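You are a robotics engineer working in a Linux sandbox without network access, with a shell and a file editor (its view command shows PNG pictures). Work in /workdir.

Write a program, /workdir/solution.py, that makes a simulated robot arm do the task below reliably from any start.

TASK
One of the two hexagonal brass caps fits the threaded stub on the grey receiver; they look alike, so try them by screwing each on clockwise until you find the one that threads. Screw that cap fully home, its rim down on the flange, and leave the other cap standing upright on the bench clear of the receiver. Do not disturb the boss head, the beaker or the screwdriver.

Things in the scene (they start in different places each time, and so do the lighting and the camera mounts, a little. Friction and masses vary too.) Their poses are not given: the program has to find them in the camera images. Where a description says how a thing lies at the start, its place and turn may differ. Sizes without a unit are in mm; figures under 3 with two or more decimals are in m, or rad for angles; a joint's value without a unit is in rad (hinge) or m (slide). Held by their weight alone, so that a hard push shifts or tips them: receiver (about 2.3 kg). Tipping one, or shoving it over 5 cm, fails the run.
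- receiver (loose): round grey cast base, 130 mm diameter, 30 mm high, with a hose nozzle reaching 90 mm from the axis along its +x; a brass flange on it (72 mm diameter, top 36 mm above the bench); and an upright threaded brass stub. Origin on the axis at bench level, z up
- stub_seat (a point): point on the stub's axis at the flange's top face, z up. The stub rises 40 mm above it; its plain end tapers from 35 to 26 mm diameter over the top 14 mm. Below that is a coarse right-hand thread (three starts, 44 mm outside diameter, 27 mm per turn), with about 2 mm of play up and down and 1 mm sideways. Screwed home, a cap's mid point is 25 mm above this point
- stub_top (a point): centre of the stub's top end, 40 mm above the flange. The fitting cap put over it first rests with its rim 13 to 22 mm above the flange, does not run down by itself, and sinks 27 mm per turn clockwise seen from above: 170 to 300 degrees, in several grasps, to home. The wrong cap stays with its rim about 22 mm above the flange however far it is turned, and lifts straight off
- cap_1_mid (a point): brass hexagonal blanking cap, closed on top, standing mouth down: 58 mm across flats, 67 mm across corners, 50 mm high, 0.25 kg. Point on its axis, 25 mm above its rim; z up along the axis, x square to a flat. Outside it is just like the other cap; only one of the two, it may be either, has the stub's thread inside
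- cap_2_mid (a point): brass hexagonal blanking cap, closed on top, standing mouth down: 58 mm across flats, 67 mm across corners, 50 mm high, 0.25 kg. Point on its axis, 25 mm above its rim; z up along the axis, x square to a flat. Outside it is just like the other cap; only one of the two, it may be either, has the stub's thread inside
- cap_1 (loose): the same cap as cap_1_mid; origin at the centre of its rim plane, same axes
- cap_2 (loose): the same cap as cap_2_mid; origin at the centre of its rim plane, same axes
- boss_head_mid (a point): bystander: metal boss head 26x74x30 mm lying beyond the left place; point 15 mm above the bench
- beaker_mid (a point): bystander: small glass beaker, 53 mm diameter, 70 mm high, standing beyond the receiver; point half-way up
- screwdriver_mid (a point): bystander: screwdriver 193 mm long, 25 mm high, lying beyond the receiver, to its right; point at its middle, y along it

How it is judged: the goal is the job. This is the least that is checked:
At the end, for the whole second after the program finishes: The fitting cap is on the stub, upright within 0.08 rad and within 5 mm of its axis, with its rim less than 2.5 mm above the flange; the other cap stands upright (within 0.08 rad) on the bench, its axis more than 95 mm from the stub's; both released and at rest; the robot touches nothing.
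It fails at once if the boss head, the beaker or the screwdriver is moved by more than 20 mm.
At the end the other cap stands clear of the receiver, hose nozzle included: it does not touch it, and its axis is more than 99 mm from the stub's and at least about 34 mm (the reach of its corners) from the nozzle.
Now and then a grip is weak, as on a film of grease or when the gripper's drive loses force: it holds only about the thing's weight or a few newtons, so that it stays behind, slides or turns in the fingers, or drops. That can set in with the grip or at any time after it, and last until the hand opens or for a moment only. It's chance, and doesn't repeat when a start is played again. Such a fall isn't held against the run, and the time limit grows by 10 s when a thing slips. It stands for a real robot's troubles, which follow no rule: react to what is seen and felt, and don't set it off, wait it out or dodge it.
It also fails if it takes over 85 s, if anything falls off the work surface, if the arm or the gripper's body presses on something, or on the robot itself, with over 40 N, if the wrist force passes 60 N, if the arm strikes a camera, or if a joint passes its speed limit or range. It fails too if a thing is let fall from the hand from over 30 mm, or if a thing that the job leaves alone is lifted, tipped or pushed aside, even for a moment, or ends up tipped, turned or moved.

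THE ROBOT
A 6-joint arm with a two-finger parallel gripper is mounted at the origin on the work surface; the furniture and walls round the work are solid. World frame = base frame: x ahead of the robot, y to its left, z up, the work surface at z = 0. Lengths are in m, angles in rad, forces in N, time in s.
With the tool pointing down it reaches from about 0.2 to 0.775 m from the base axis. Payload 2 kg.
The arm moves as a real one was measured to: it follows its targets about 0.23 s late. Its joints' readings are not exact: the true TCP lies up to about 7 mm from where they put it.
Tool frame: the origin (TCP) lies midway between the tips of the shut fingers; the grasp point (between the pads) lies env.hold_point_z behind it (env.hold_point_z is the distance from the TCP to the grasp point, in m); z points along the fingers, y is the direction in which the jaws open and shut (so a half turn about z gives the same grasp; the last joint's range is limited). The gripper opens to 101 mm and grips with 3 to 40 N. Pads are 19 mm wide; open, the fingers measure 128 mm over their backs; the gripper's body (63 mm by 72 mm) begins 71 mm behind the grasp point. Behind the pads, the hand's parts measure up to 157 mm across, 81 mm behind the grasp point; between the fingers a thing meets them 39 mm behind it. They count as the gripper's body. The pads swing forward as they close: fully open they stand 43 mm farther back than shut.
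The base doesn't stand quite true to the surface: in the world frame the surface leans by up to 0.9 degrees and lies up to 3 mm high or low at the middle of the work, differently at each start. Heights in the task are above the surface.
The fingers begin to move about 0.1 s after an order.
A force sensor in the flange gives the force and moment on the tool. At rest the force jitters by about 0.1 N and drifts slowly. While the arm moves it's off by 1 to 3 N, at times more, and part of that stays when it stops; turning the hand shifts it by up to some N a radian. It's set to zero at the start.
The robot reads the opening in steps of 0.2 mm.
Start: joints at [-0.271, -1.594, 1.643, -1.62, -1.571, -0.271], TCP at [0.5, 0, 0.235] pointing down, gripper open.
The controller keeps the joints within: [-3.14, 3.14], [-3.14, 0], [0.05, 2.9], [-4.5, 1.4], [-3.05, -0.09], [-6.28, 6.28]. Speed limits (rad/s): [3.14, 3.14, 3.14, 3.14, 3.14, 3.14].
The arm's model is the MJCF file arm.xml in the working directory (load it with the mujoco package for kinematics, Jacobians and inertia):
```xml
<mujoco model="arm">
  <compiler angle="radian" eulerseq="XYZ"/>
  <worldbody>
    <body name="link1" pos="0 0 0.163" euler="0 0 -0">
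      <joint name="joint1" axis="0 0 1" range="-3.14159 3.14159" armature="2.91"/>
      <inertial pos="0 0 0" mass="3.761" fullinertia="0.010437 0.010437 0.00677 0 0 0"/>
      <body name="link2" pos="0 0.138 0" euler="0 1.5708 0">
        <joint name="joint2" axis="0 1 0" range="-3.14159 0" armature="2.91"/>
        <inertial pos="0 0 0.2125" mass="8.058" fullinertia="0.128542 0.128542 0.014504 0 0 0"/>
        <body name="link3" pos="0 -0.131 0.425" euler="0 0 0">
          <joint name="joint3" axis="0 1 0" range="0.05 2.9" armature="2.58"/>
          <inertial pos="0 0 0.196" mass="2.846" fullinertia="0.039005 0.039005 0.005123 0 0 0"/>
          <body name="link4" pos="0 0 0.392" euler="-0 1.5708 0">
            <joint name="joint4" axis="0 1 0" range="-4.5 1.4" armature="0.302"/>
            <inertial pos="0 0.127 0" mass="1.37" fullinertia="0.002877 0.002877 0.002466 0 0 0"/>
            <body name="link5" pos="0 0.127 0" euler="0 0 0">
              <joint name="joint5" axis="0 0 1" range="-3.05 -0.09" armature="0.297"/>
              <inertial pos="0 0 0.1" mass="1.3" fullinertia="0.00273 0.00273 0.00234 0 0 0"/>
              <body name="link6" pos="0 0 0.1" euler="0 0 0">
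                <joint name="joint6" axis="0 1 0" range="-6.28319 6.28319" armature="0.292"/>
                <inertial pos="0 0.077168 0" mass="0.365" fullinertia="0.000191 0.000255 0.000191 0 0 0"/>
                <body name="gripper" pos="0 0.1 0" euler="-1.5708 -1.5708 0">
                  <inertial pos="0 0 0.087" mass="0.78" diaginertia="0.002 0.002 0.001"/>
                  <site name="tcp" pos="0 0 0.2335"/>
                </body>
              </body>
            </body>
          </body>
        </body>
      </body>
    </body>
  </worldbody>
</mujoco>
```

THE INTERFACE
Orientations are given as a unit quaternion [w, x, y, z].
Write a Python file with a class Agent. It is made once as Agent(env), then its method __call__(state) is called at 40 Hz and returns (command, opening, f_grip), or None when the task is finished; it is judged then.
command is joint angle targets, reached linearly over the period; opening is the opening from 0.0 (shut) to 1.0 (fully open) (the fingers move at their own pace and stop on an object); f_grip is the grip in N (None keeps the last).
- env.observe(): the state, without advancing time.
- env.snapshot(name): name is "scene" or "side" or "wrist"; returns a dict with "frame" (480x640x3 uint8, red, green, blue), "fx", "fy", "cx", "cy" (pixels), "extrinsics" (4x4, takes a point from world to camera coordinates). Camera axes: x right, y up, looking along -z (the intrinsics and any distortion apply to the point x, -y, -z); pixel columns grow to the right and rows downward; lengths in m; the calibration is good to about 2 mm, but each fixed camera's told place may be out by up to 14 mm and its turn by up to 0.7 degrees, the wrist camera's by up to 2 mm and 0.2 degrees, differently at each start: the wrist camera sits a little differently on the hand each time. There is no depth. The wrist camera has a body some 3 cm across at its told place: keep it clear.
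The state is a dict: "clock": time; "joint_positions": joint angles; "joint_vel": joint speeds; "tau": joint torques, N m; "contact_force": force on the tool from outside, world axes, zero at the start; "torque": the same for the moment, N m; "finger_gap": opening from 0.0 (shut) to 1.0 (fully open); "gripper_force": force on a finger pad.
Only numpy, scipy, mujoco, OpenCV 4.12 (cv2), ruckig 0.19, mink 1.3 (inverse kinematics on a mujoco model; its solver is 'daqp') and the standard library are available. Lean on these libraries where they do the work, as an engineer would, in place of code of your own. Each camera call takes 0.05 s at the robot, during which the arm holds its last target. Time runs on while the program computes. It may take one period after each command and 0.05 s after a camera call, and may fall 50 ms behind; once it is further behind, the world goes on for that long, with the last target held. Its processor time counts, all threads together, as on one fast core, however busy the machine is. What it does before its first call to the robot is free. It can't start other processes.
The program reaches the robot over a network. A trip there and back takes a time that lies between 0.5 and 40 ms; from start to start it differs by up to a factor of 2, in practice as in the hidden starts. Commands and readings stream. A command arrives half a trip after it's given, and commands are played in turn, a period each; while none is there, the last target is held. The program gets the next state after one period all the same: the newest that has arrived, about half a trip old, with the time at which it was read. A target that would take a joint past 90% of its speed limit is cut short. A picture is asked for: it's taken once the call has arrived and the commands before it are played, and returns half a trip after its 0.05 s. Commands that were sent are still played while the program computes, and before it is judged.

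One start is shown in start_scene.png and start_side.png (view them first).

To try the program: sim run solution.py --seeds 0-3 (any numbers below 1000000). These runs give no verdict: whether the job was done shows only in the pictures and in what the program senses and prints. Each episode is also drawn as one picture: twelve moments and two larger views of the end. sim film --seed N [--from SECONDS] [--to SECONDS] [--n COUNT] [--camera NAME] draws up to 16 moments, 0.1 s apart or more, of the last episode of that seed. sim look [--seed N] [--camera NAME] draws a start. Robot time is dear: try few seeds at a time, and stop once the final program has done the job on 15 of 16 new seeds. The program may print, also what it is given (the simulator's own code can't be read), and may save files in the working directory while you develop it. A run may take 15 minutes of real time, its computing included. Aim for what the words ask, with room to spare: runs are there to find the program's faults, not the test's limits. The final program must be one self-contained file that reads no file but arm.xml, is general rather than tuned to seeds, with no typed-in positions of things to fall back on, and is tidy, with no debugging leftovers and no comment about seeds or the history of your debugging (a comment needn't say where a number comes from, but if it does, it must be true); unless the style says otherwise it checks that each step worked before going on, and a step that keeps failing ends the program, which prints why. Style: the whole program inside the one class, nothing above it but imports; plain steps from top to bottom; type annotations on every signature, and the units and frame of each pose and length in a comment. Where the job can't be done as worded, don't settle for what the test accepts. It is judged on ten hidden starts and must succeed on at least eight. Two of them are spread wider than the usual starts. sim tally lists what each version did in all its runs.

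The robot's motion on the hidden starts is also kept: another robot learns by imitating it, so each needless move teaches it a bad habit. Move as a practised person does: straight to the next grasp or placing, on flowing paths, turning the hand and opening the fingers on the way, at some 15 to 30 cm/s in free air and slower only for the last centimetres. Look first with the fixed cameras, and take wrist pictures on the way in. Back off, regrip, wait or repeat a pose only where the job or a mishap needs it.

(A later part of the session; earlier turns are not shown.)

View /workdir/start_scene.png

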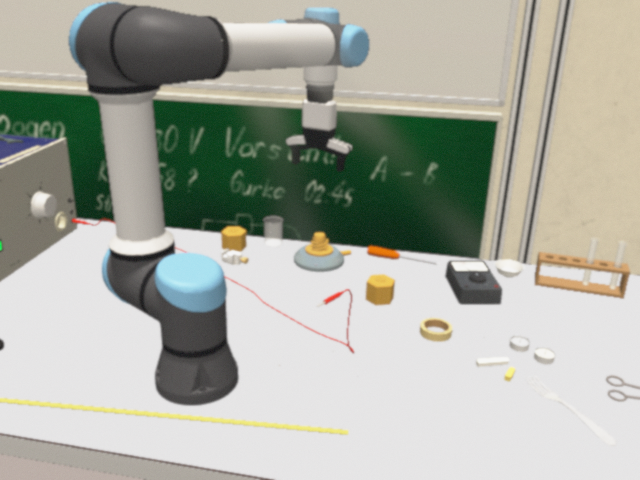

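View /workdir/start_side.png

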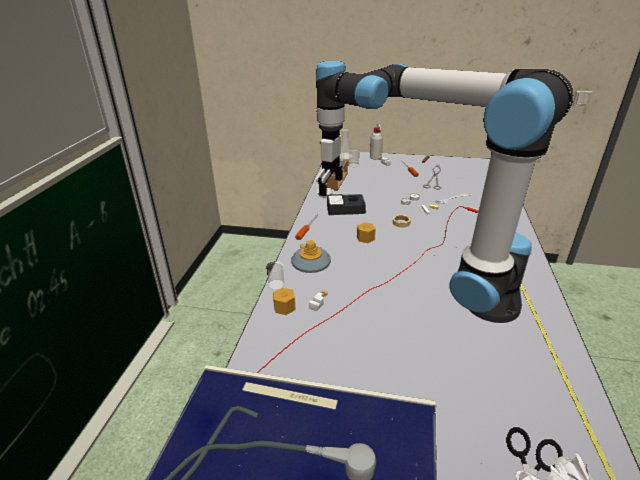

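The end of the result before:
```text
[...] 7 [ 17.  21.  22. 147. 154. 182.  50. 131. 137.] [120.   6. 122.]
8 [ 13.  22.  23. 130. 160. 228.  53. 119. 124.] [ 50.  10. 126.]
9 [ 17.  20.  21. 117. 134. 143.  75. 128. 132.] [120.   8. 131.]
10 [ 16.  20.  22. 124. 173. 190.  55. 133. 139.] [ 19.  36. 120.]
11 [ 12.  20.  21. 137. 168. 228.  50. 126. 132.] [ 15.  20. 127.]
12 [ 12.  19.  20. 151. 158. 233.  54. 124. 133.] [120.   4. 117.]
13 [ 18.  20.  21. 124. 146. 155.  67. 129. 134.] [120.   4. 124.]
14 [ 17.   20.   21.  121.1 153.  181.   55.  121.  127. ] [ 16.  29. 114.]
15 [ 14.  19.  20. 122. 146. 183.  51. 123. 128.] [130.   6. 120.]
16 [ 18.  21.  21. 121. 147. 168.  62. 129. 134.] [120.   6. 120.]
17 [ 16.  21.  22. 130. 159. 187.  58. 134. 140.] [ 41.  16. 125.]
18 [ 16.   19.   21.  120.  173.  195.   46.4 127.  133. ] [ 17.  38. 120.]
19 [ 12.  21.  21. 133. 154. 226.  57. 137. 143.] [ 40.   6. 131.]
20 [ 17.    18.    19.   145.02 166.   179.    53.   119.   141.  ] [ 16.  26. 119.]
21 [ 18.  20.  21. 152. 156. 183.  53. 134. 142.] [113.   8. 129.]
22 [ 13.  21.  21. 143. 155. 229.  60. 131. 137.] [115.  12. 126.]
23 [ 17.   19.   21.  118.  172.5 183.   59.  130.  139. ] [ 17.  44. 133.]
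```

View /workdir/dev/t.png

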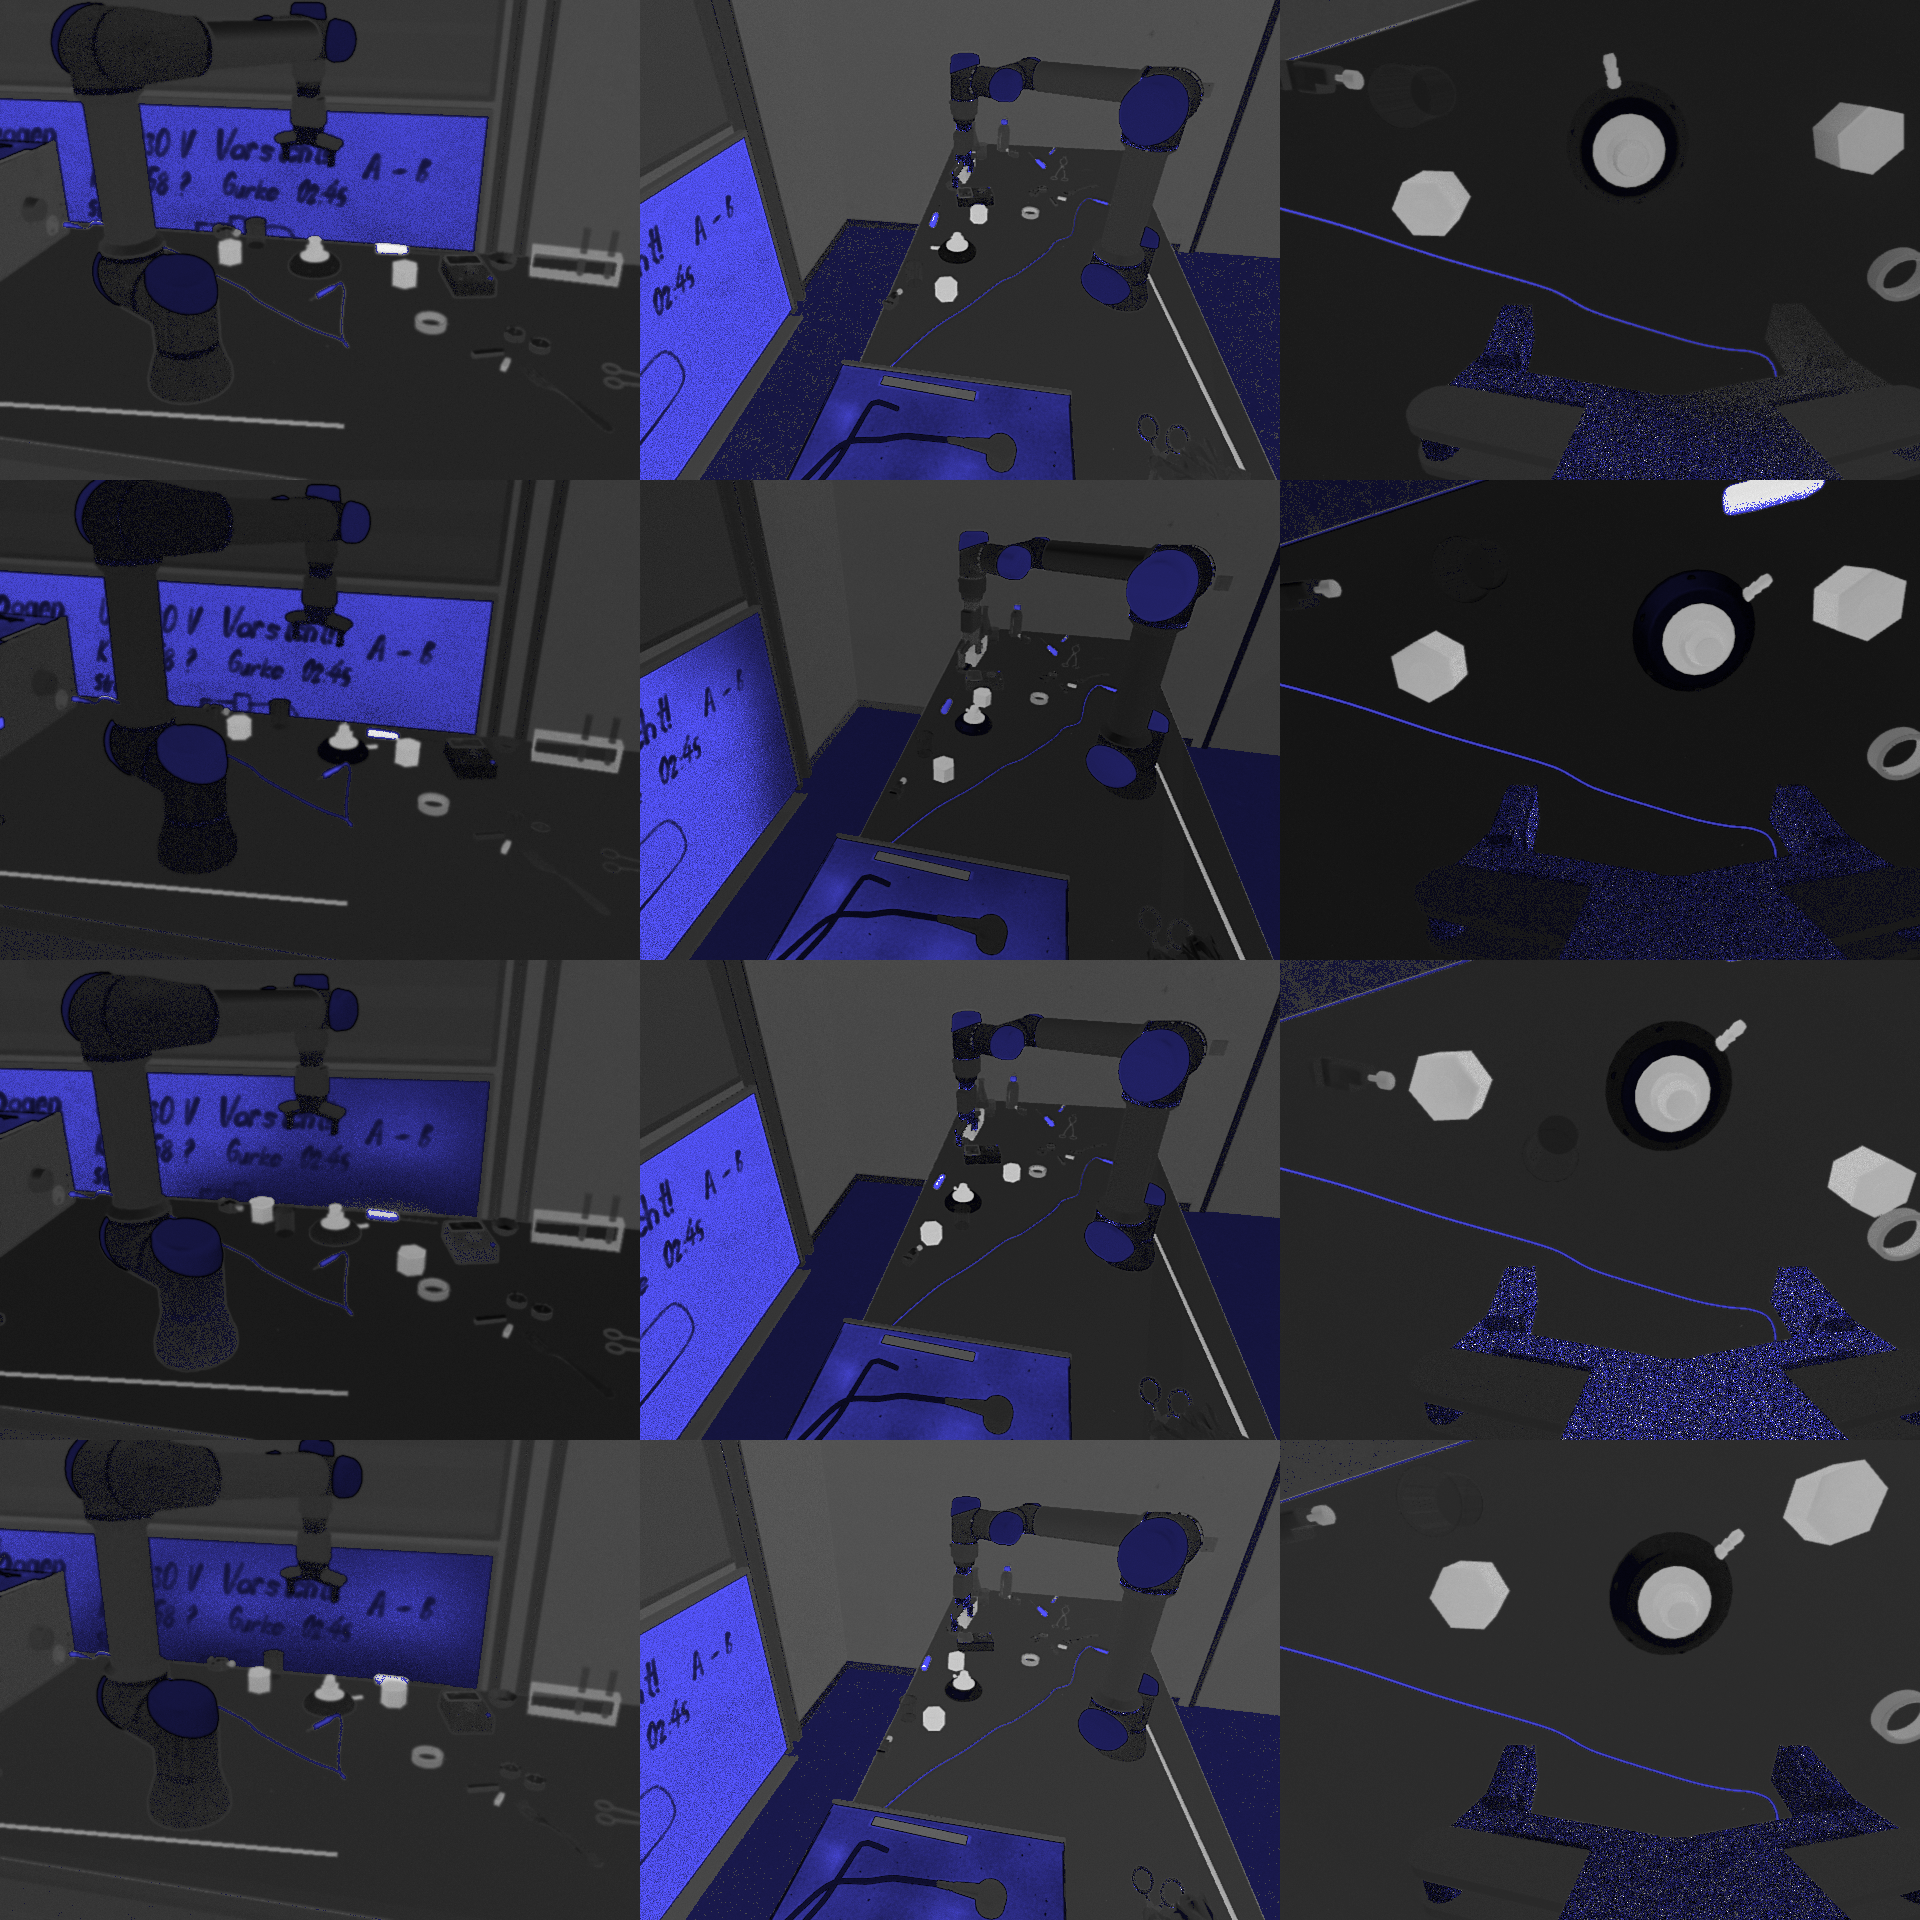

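```bash
cd /workdir; cat > dev/z.py <<'E'
import pickle,glob,cv2,numpy as np
D=[pickle.load(open(f,'rb')) for f in sorted(glob.glob('dev/data/start_*.pkl'))]
def c(k,u,v,cam='wrist',r=75): 
    f=D[k][cam]['frame'][:,:,::-1]; return cv2.resize(np.clip(f[v-r:v+r,u-r:u+r]*1.6,0,255).astype(np.uint8),(600,600),interpolation=cv2.INTER_CUBIC)
cv2.imwrite('dev/t.png',np.vstack([np.hstack([c(5,555,145),c(14,290,205),c(7,140,130)]),np.hstack([c(20,545,260),c(12,230,180),c(18,100,115)])]))
E
python dev/z.py
```

View /workdir/dev/t.png

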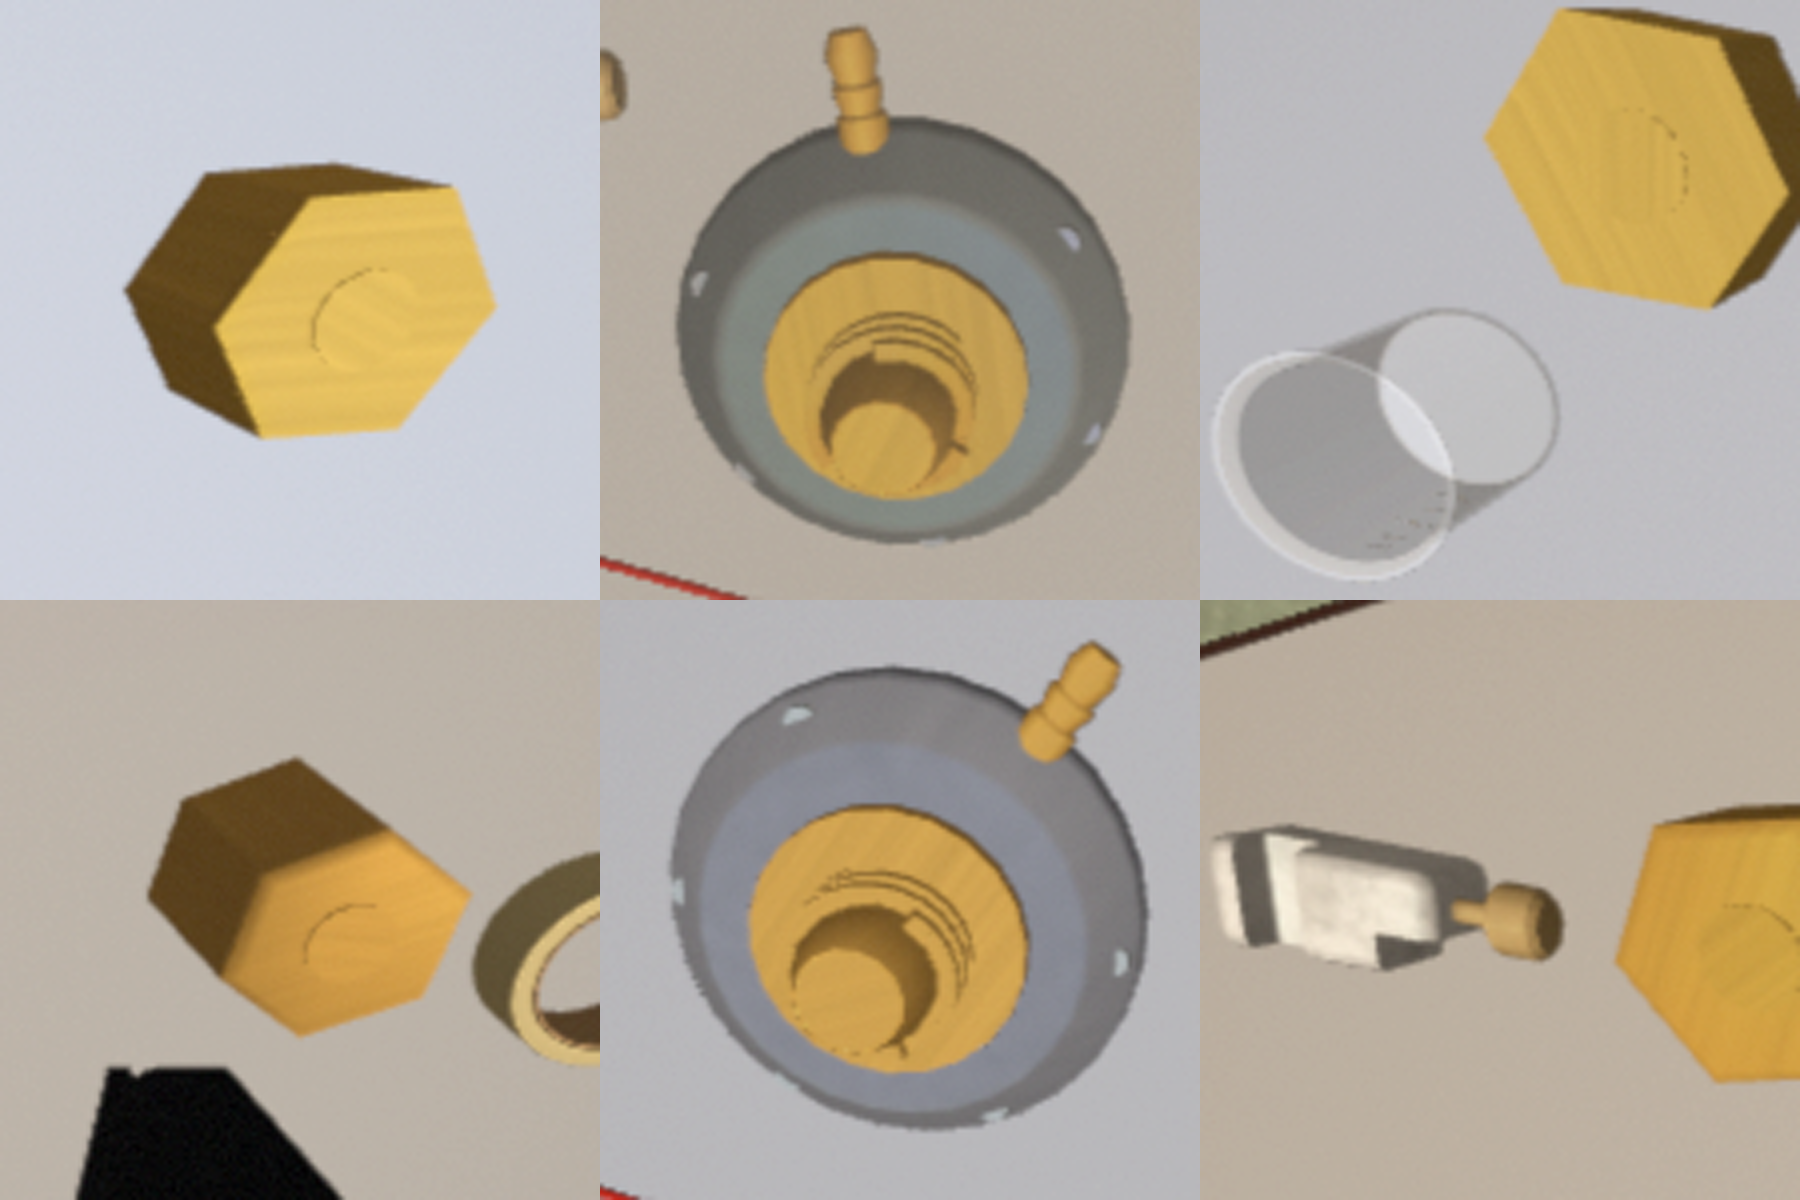

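```bash
cd /workdir; cat > dev/per.py <<'E'
import pickle,glob,cv2,numpy as np,time
from scipy.optimize import least_squares
np.set_printoptions(precision=4,suppress=True,linewidth=180)
def project(v,P):
    c=P@v['extrinsics'][:3,:3].T+v['extrinsics'][:3,3]
    return np.stack([v['cx']-v['fx']*c[...,0]/c[...,2],v['cy']+v['fy']*c[...,1]/c[...,2]],-1)
def onplane(v,px,z):
    T=np.linalg.inv(v['extrinsics']); r=T[:3,:3]@np.array([(px[0]-v['cx'])/v['fx'],(v['cy']-px[1])/v['fy'],-1]); return T[:3,3]+r*(z-T[2,3])/r[2]
def brass(v):
    h=cv2.cvtColor(cv2.GaussianBlur(v['frame'],(3,3),0),cv2.COLOR_RGB2HSV)
    return cv2.morphologyEx(cv2.inRange(h,(15,95,25),(27,225,255)),cv2.MORPH_OPEN,np.ones((3,3),np.uint8))
def edges(v,c):
    c=c[:,0].astype(np.float32); t=np.roll(c,-3,0)-np.roll(c,3,0); n=np.stack([-t[:,1],t[:,0]],1); n/=np.linalg.norm(n,axis=1,keepdims=True)+1e-6
    st=max(1,len(c)//120); c=c[::st]; n=n[::st]
    s=np.arange(-2.5,3.6,.5,dtype=np.float32); g=c[:,None]+s[None,:,None]*n[:,None]
    p=cv2.remap(v['frame'],g[...,0],g[...,1],cv2.INTER_LINEAR,borderValue=0).astype(float)
    d=p[:,0]-p[:,-1]; a=np.clip(np.einsum('ijk,ik->ij',p-p[:,-1:],d)/((d*d).sum(1)[:,None]+1),0,1)
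    e=c+n*(s[0]+.5*(a.sum(1)-.5))[:,None]
    o=p[:,-1]; ok=(o.max(1)>50)&(o.min(1)>.62*o.max(1))
    return e[ok]
def prism(r,n,z0,z1,yaw=0,r1=None):
    a=yaw+(np.arange(n)+.5)*2*np.pi/n; u=np.stack([np.cos(a),np.sin(a)],1)
    return np.vstack([np.c_[r*u,np.full(n,z0)],np.c_[(r1 or r)*u,np.full(n,z1)]])
def cap(p): return [prism(.0335,6,0,.05,p[3])+p[:3]]
RC=[prism(.036,32,.030,.036),prism(.0175,16,.062,.076,0,.013),prism(.022,16,.036,.058)]
def rec(p): return [x+p[:3] for x in RC]
def sd(v,parts,e):
    out=[]
    for P in parts:
        px=project(v,P); h=px[cv2.convexHull(px.astype(np.float32),returnPoints=False)[:,0]]
        t=np.roll(h,-1,0)-h; n=np.stack([t[:,1],-t[:,0]],1)/np.linalg.norm(t,axis=1,keepdims=True)
        out.append((e@n.T-(h*n).sum(1)).max(1))
    return np.min(out,0)
def fit(v,e,model,p0):
    r=least_squares(lambda p:sd(v,model(p),e),p0,loss='soft_l1',f_scale=.5,x_scale=[.001,.001,.003,.03][:len(p0)],max_nfev=15,xtol=1e-4,ftol=1e-3)
    return r.x,np.mean(np.abs(r.fun)<1),np.median(np.abs(r.fun))
if __name__=='__main__':
  D=[pickle.load(open(f,'rb')) for f in sorted(glob.glob('dev/data/start_*.pkl'))]
  for k,x in enumerate(D):
    v=x['wrist']; t=time.time(); cs,_=cv2.findContours(brass(v),cv2.RETR_EXTERNAL,cv2.CHAIN_APPROX_NONE); print('--',k)
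    for c in cs:
        if cv2.contourArea(c)<1200: continue
        e=edges(v,c); m=cv2.moments(c); px=(m['m10']/m['m00'],m['m01']/m['m00'])
        g=onplane(v,px,.03); 
        y=min(np.arange(6)*np.pi/18,key=lambda y:np.abs(sd(v,cap(np.r_[g[:2],0,y]),e)).mean())
        a=fit(v,e,cap,np.r_[g[:2],0,y]); b=fit(v,e,rec,np.r_[g[:2],0]); 
        s=''
        best=a if a[1]>b[1] else b
        for cam in('scene','side'):
            w=x[cam]; c2,_=cv2.findContours(brass(w),cv2.RETR_EXTERNAL,cv2.CHAIN_APPROX_NONE); L=[]
            for cc in c2:
                m=cv2.moments(cc)
                if m['m00']<30: continue
                G=onplane(w,(m['m10']/m['m00'],m['m01']/m['m00']),.025 if best is a else .048); dist=-(w['extrinsics']@np.r_[G,1])[2]
                L.append((np.linalg.norm(G[:2]-best[0][:2]),(G[:2]-best[0][:2])*1e3,m['m00']*(dist/w['fx'])**2*1e6))
            l=min(L,key=lambda l:l[0]); s+=f' {cam} {l[1].round()} A={l[2]:.0f}'
        print('cap' if best is a else 'rec',best[0],f'{a[1]:.2f} {b[1]:.2f} med {best[2]:.2f} n={len(e)}',s)
E
python dev/per.py
```

```text
-- 0
rec [ 0.3526 -0.3672 -0.0475] 0.20 0.76 med 0.36 n=114  scene [-29.   0.] A=298 side [-13. 130.] A=1696
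cap [ 0.4649  0.2479 -0.0004  0.2059] 0.99 0.21 med 0.26 n=200  scene [27.  9.] A=3361 side [-11.  19.] A=3723
cap [ 0.4776 -0.3045 -0.0007  0.1801] 1.00 0.34 med 0.23 n=136  scene [-1. -1.] A=3442 side [-12.  48.] A=3408
rec [ 0.522  -0.0763  0.0004] 0.43 1.00 med 0.17 n=206  scene [ 1. -3.] A=2586 side [-18.  47.] A=2734
-- 1
rec [ 0.3509 -0.3711 -0.0584] 0.18 0.74 med 0.24 n=120  scene [-65.  16.] A=1640 side [ 13. 143.] A=5244
cap [ 0.3747 -0.2337 -0.0104  0.9039] 0.96 0.12 med 0.21 n=184  scene [-13.  10.] A=3214 side [ -1. -34.] A=5560
cap [ 0.5322  0.2645 -0.0061  0.3306] 1.00 0.30 med 0.23 n=233  scene [-9.  8.] A=3830 side [ 3. -8.] A=3774
rec [ 0.5473  0.0021 -0.0021] 0.43 1.00 med 0.10 n=211  scene [-19.   5.] A=2698 side [-1.  0.] A=2934
-- 2
cap [ 0.462   0.2058 -0.0039 -0.0245] 1.00 0.31 med 0.24 n=196  scene [8. 5.] A=3492 side [-6. -2.] A=3900
rec [ 0.5196 -0.0063 -0.0001] 0.52 1.00 med 0.12 n=205  scene [-2.  2.] A=2815 side [-11.  12.] A=2949
cap [ 0.532  -0.2372 -0.0026  0.8576] 1.00 0.22 med 0.39 n=238  scene [3. 8.] A=3476 side [-6.  2.] A=3902
-- 3
rec [ 0.3491 -0.3722 -0.0565] 0.19 0.78 med 0.29 n=117  scene [-68.  20.] A=1760 side [ 13. 135.] A=1715
cap [ 0.4143 -0.1419 -0.0061  0.0972] 1.00 0.36 med 0.19 n=183  scene [-3. 13.] A=2779 side [13. 39.] A=3533
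cap [ 0.4396  0.2655 -0.006   0.3265] 0.99 0.20 med 0.28 n=195  scene [23. 27.] A=2538 side [12. 19.] A=3698
rec [ 0.5633  0.005  -0.0003] 0.45 1.00 med 0.10 n=219  scene [-9. 15.] A=2945 side [ 5. 40.] A=2912
-- 4
rec [ 0.4721  0.1021 -0.0005] 0.27 1.00 med 0.10 n=186  scene [-20.   3.] A=2306 side [-8. 20.] A=2688
cap [ 0.524  -0.1638 -0.0017  0.5711] 1.00 0.40 med 0.31 n=216  scene [-8. 13.] A=3208 side [-4. 20.] A=3096
cap [ 0.526   0.2486 -0.005   0.3193] 1.00 0.28 med 0.29 n=226  scene [-10.   7.] A=3257 side [-6.  8.] A=3356
-- 5
rec [ 0.4548 -0.03   -0.007 ] 0.25 1.00 med 0.27 n=182  scene [-28.  -1.] A=2352 side [-5. 26.] A=2727
cap [ 0.524  -0.2211 -0.0079  0.08  ] 1.00 0.22 med 0.24 n=226  scene [-22.   9.] A=3148 side [-5. 25.] A=3201
cap [ 0.5271  0.2632 -0.0054  0.236 ] 1.00 0.26 med 0.34 n=229  scene [-6.  8.] A=3273 side [-5.  4.] A=3649
-- 6
rec [ 0.4656 -0.0695  0.0029] 0.24 1.00 med 0.13 n=188  scene [24. 32.] A=2462 side [-1. 11.] A=2718
cap [ 0.4908  0.1668 -0.0001  0.54  ] 1.00 0.33 med 0.22 n=198  scene [34. 42.] A=3347 side [ 3. -1.] A=3500
cap [ 0.5675 -0.1721  0.0005 -0.0477] 1.00 0.30 med 0.28 n=121  scene [39. 38.] A=3375 side [2. 1.] A=3437
-- 7
cap [ 0.5197 -0.1523 -0.0024  0.8196] 1.00 0.29 med 0.29 n=212  scene [-20.  -2.] A=2917 side [ 1. 22.] A=3326
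rec [0.5474 0.0126 0.0016] 0.46 1.00 med 0.11 n=213  scene [-17.  -6.] A=2642 side [-5. 26.] A=2666
cap [0.5735 0.1545 0.0002 0.8626] 1.00 0.26 med 0.31 n=226  scene [-0.  2.] A=3541 side [ 3. 11.] A=3210
-- 8
rec [ 0.4341 -0.0949 -0.0012] 0.28 1.00 med 0.14 n=181  scene [10. -6.] A=2506 side [  9. -62.] A=5806
cap [ 0.4436  0.1834 -0.0057  0.7378] 1.00 0.42 med 0.22 n=184  scene [15. -7.] A=3188 side [ -5. -18.] A=3699
cap [ 0.4737 -0.2381 -0.0036  0.458 ] 1.00 0.32 med 0.24 n=214  scene [23.  2.] A=3396 side [-19.  45.] A=6151
-- 9
cap [ 0.3659 -0.2295 -0.0044  0.9509] 0.97 0.16 med 0.19 n=156  scene [12. 23.] A=3308 side [ 1. 51.] A=3307
cap [ 0.5272  0.2045 -0.0099  0.6172] 0.68 0.35 med 0.46 n=210  scene [17. 26.] A=3917 side [-13.  36.] A=3138
rec [ 0.5404  0.0182 -0.0002] 0.43 1.00 med 0.11 n=208  scene [ 6. 20.] A=2678 side [-16.  56.] A=2501
-- 10
rec [ 0.3547 -0.3619 -0.0429] 0.37 0.68 med 0.56 n=117  scene [-31.  11.] A=1938 side [ -5. 119.] A=1798
cap [ 0.4486  0.2143 -0.0036  0.4813] 1.00 0.36 med 0.19 n=183  scene [41. 23.] A=3762 side [-1. 20.] A=3539
cap [ 0.4702 -0.2422 -0.0043  0.1712] 1.00 0.19 med 0.24 n=216  scene [28. 15.] A=3850 side [-2. 40.] A=3585
rec [ 0.4729  0.0618 -0.0016] 0.27 1.00 med 0.19 n=191  scene [31. 16.] A=2867 side [-6. 36.] A=2869
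-- 11
rec [ 0.2972 -0.4444 -0.1406] 0.16 0.23 med 4.77 n=196  scene [-24.  83.] A=1837 side [ 77. 166.] A=1789
cap [ 0.4789  0.206  -0.01    0.5101] 1.00 0.40 med 0.19 n=198  scene [-42. -14.] A=3371 side [19.  4.] A=3652
rec [ 0.5104 -0.0779 -0.0029] 0.43 1.00 med 0.10 n=201  scene [-47.  -7.] A=2541 side [ 34. -50.] A=6464
cap [ 0.546  -0.2338 -0.0045  0.705 ] 1.00 0.28 med 0.31 n=123  scene [-33.   5.] A=3360 side [14. 70.] A=6858
-- 12
cap [ 0.4301 -0.2158 -0.0024  0.0421] 0.97 0.26 med 0.18 n=194  scene [2. 4.] A=3258 side [15.  6.] A=3459
rec [ 0.4774  0.1213 -0.0044] 0.21 1.00 med 0.22 n=191  scene [-14. -11.] A=2400 side [ 3. 15.] A=2882
cap [ 0.5016  0.3282 -0.0018  0.1565] 0.94 0.13 med 0.15 n=164  scene [-9. -6.] A=3062 side [1. 8.] A=3785
-- 13
cap [ 0.459  -0.1605 -0.0029  0.3147] 1.00 0.39 med 0.23 n=189  scene [8. 9.] A=3628 side [-7.  6.] A=3343
cap [ 0.4987  0.1875 -0.0027  0.2724] 1.00 0.30 med 0.19 n=203  scene [15. 10.] A=3612 side [-9.  1.] A=3679
rec [0.5626 0.0263 0.0013] 0.41 1.00 med 0.11 n=217  scene [6. 6.] A=2900 side [-15.  15.] A=2758
-- 14
rec [ 0.4366  0.0572 -0.007 ] 0.19 1.00 med 0.30 n=178  scene [ 4. 24.] A=2787 side [ 9. 18.] A=3023
cap [ 0.5545 -0.1506 -0.0018  0.5716] 1.00 0.29 med 0.19 n=227  scene [16. 32.] A=3719 side [13. 10.] A=3592
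cap [ 0.5586  0.3168 -0.0037  0.2716] 1.00 0.35 med 0.11 n=161  scene [19. 39.] A=4020 side [4. 8.] A=3992
-- 15
rec [ 0.4469  0.0014 -0.006 ] 0.22 1.00 med 0.23 n=180  scene [-25. -20.] A=2319 side [-11.  33.] A=2793
cap [ 0.4524 -0.2802  0.0177  0.3446] 0.33 0.12 med 3.09 n=123  scene [-46. -37.] A=3745 side [-17.  18.] A=3294
cap [ 0.4536  0.3008 -0.0053  0.0484] 0.99 0.14 med 0.27 n=202  scene [34.  8.] A=1402 side [-9. 10.] A=3668
-- 16
rec [0.5177 0.0242 0.0027] 0.51 1.00 med 0.14 n=204  scene [-9.  3.] A=2522 side [12. -3.] A=2835
cap [ 0.5198  0.1864 -0.0008  0.3997] 1.00 0.33 med 0.18 n=213  scene [ 4. 10.] A=3676 side [ 14. -12.] A=3484
cap [ 0.537  -0.2721  0.0111  0.7941] 0.95 0.34 med 0.12 n=153  scene [-6.  8.] A=2946 side [ 22. -27.] A=3904
-- 17
cap [ 0.4788  0.1457 -0.0006  0.3132] 1.00 0.21 med 0.19 n=196  scene [ 8. 25.] A=3675 side [ -3. -12.] A=3920
cap [ 0.4864 -0.2581 -0.0037  0.0117] 1.00 0.16 med 0.28 n=222  scene [ 4. 24.] A=3665 side [-0. -8.] A=4042
rec [ 0.5174 -0.0088  0.0011] 0.50 1.00 med 0.13 n=203  scene [ 1. 21.] A=2870 side [-8. -2.] A=3100
-- 18
cap [ 0.4597 -0.2289  0.0726  0.4899] 0.18 0.14 med 7.85 n=129  scene [-10. -48.] A=3548 side [-20. -11.] A=3614
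rec [ 0.5362 -0.0484  0.0014] 0.50 1.00 med 0.19 n=213  scene [11. -3.] A=2857 side [-7. 37.] A=2933
cap [0.5454 0.168  0.0014 0.036 ] 1.00 0.28 med 0.34 n=219  scene [29.  7.] A=3695 side [-5. 21.] A=3841
-- 19
cap [ 0.4923 -0.1202 -0.0034  0.231 ] 1.00 0.36 med 0.18 n=195  scene [-39.   8.] A=3488 side [15. 16.] A=3512
rec [ 0.5136  0.015  -0.0016] 0.51 1.00 med 0.16 n=201  scene [-46.   1.] A=2696 side [10. 21.] A=2976
cap [ 0.5247  0.1902 -0.0032  0.8476] 1.00 0.20 med 0.23 n=212  scene [-35.   5.] A=3662 side [11.  9.] A=3819
-- 20
rec [ 0.2998 -0.4427 -0.1349] 0.19 0.24 med 4.74 n=199  scene [26. 77.] A=1944 side [ 93. 205.] A=5269
cap [ 0.3918 -0.2424 -0.0029  0.4158] 0.98 0.36 med 0.26 n=190  scene [30.  2.] A=3897 side [ 11. -34.] A=5583
rec [ 0.4878 -0.0773 -0.0015] 0.26 1.00 med 0.24 n=196  scene [21. -2.] A=2751 side [14.  6.] A=2948
cap [ 0.5179  0.2942 -0.0067  0.3156] 1.00 0.29 med 0.30 n=234  scene [30.  2.] A=3963 side [11. -2.] A=3831
-- 21
cap [ 0.4627 -0.2837  0.0011  0.5272] 0.97 0.23 med 0.36 n=177  scene [42. 20.] A=3631 side [-14.  23.] A=3358
cap [ 0.5453  0.2661 -0.0056  0.3086] 0.99 0.27 med 0.32 n=237  scene [49. 34.] A=4072 side [-22.  13.] A=3466
rec [ 0.5522 -0.0463  0.0026] 0.54 1.00 med 0.12 n=217  scene [38. 21.] A=2903 side [-24.  31.] A=2662
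-- 22
cap [ 0.4553 -0.2159 -0.0053  0.2394] 1.00 0.31 med 0.20 n=200  scene [-37.   3.] A=3026 side [-8. 19.] A=3034
rec [ 0.5047  0.0274 -0.0029] 0.46 1.00 med 0.12 n=196  scene [-48. -11.] A=2304 side [-15.  22.] A=2590
cap [ 0.5266  0.3062 -0.0093  0.6109] 1.00 0.30 med 0.28 n=208  scene [-39. -14.] A=3614 side [-12.   5.] A=3359
-- 23
rec [ 0.2832 -0.4646 -0.1563] 0.17 0.17 med 5.20 n=185  scene [-59. -53.] A=214 side [ 70. 195.] A=2026
rec [ 0.5086 -0.0521  0.0042] 0.45 1.00 med 0.15 n=204  scene [8. 8.] A=2899 side [ 32. -28.] A=6708
cap [ 0.5161  0.1538  0.0007 -0.0479] 1.00 0.25 med 0.13 n=208  scene [17. 14.] A=3623 side [-6. 12.] A=3945
cap [ 0.5992 -0.1903  0.0044  0.381 ] 0.98 0.22 med 0.34 n=132  scene [19. 13.] A=3856 side [-43.  76.] A=7117
```

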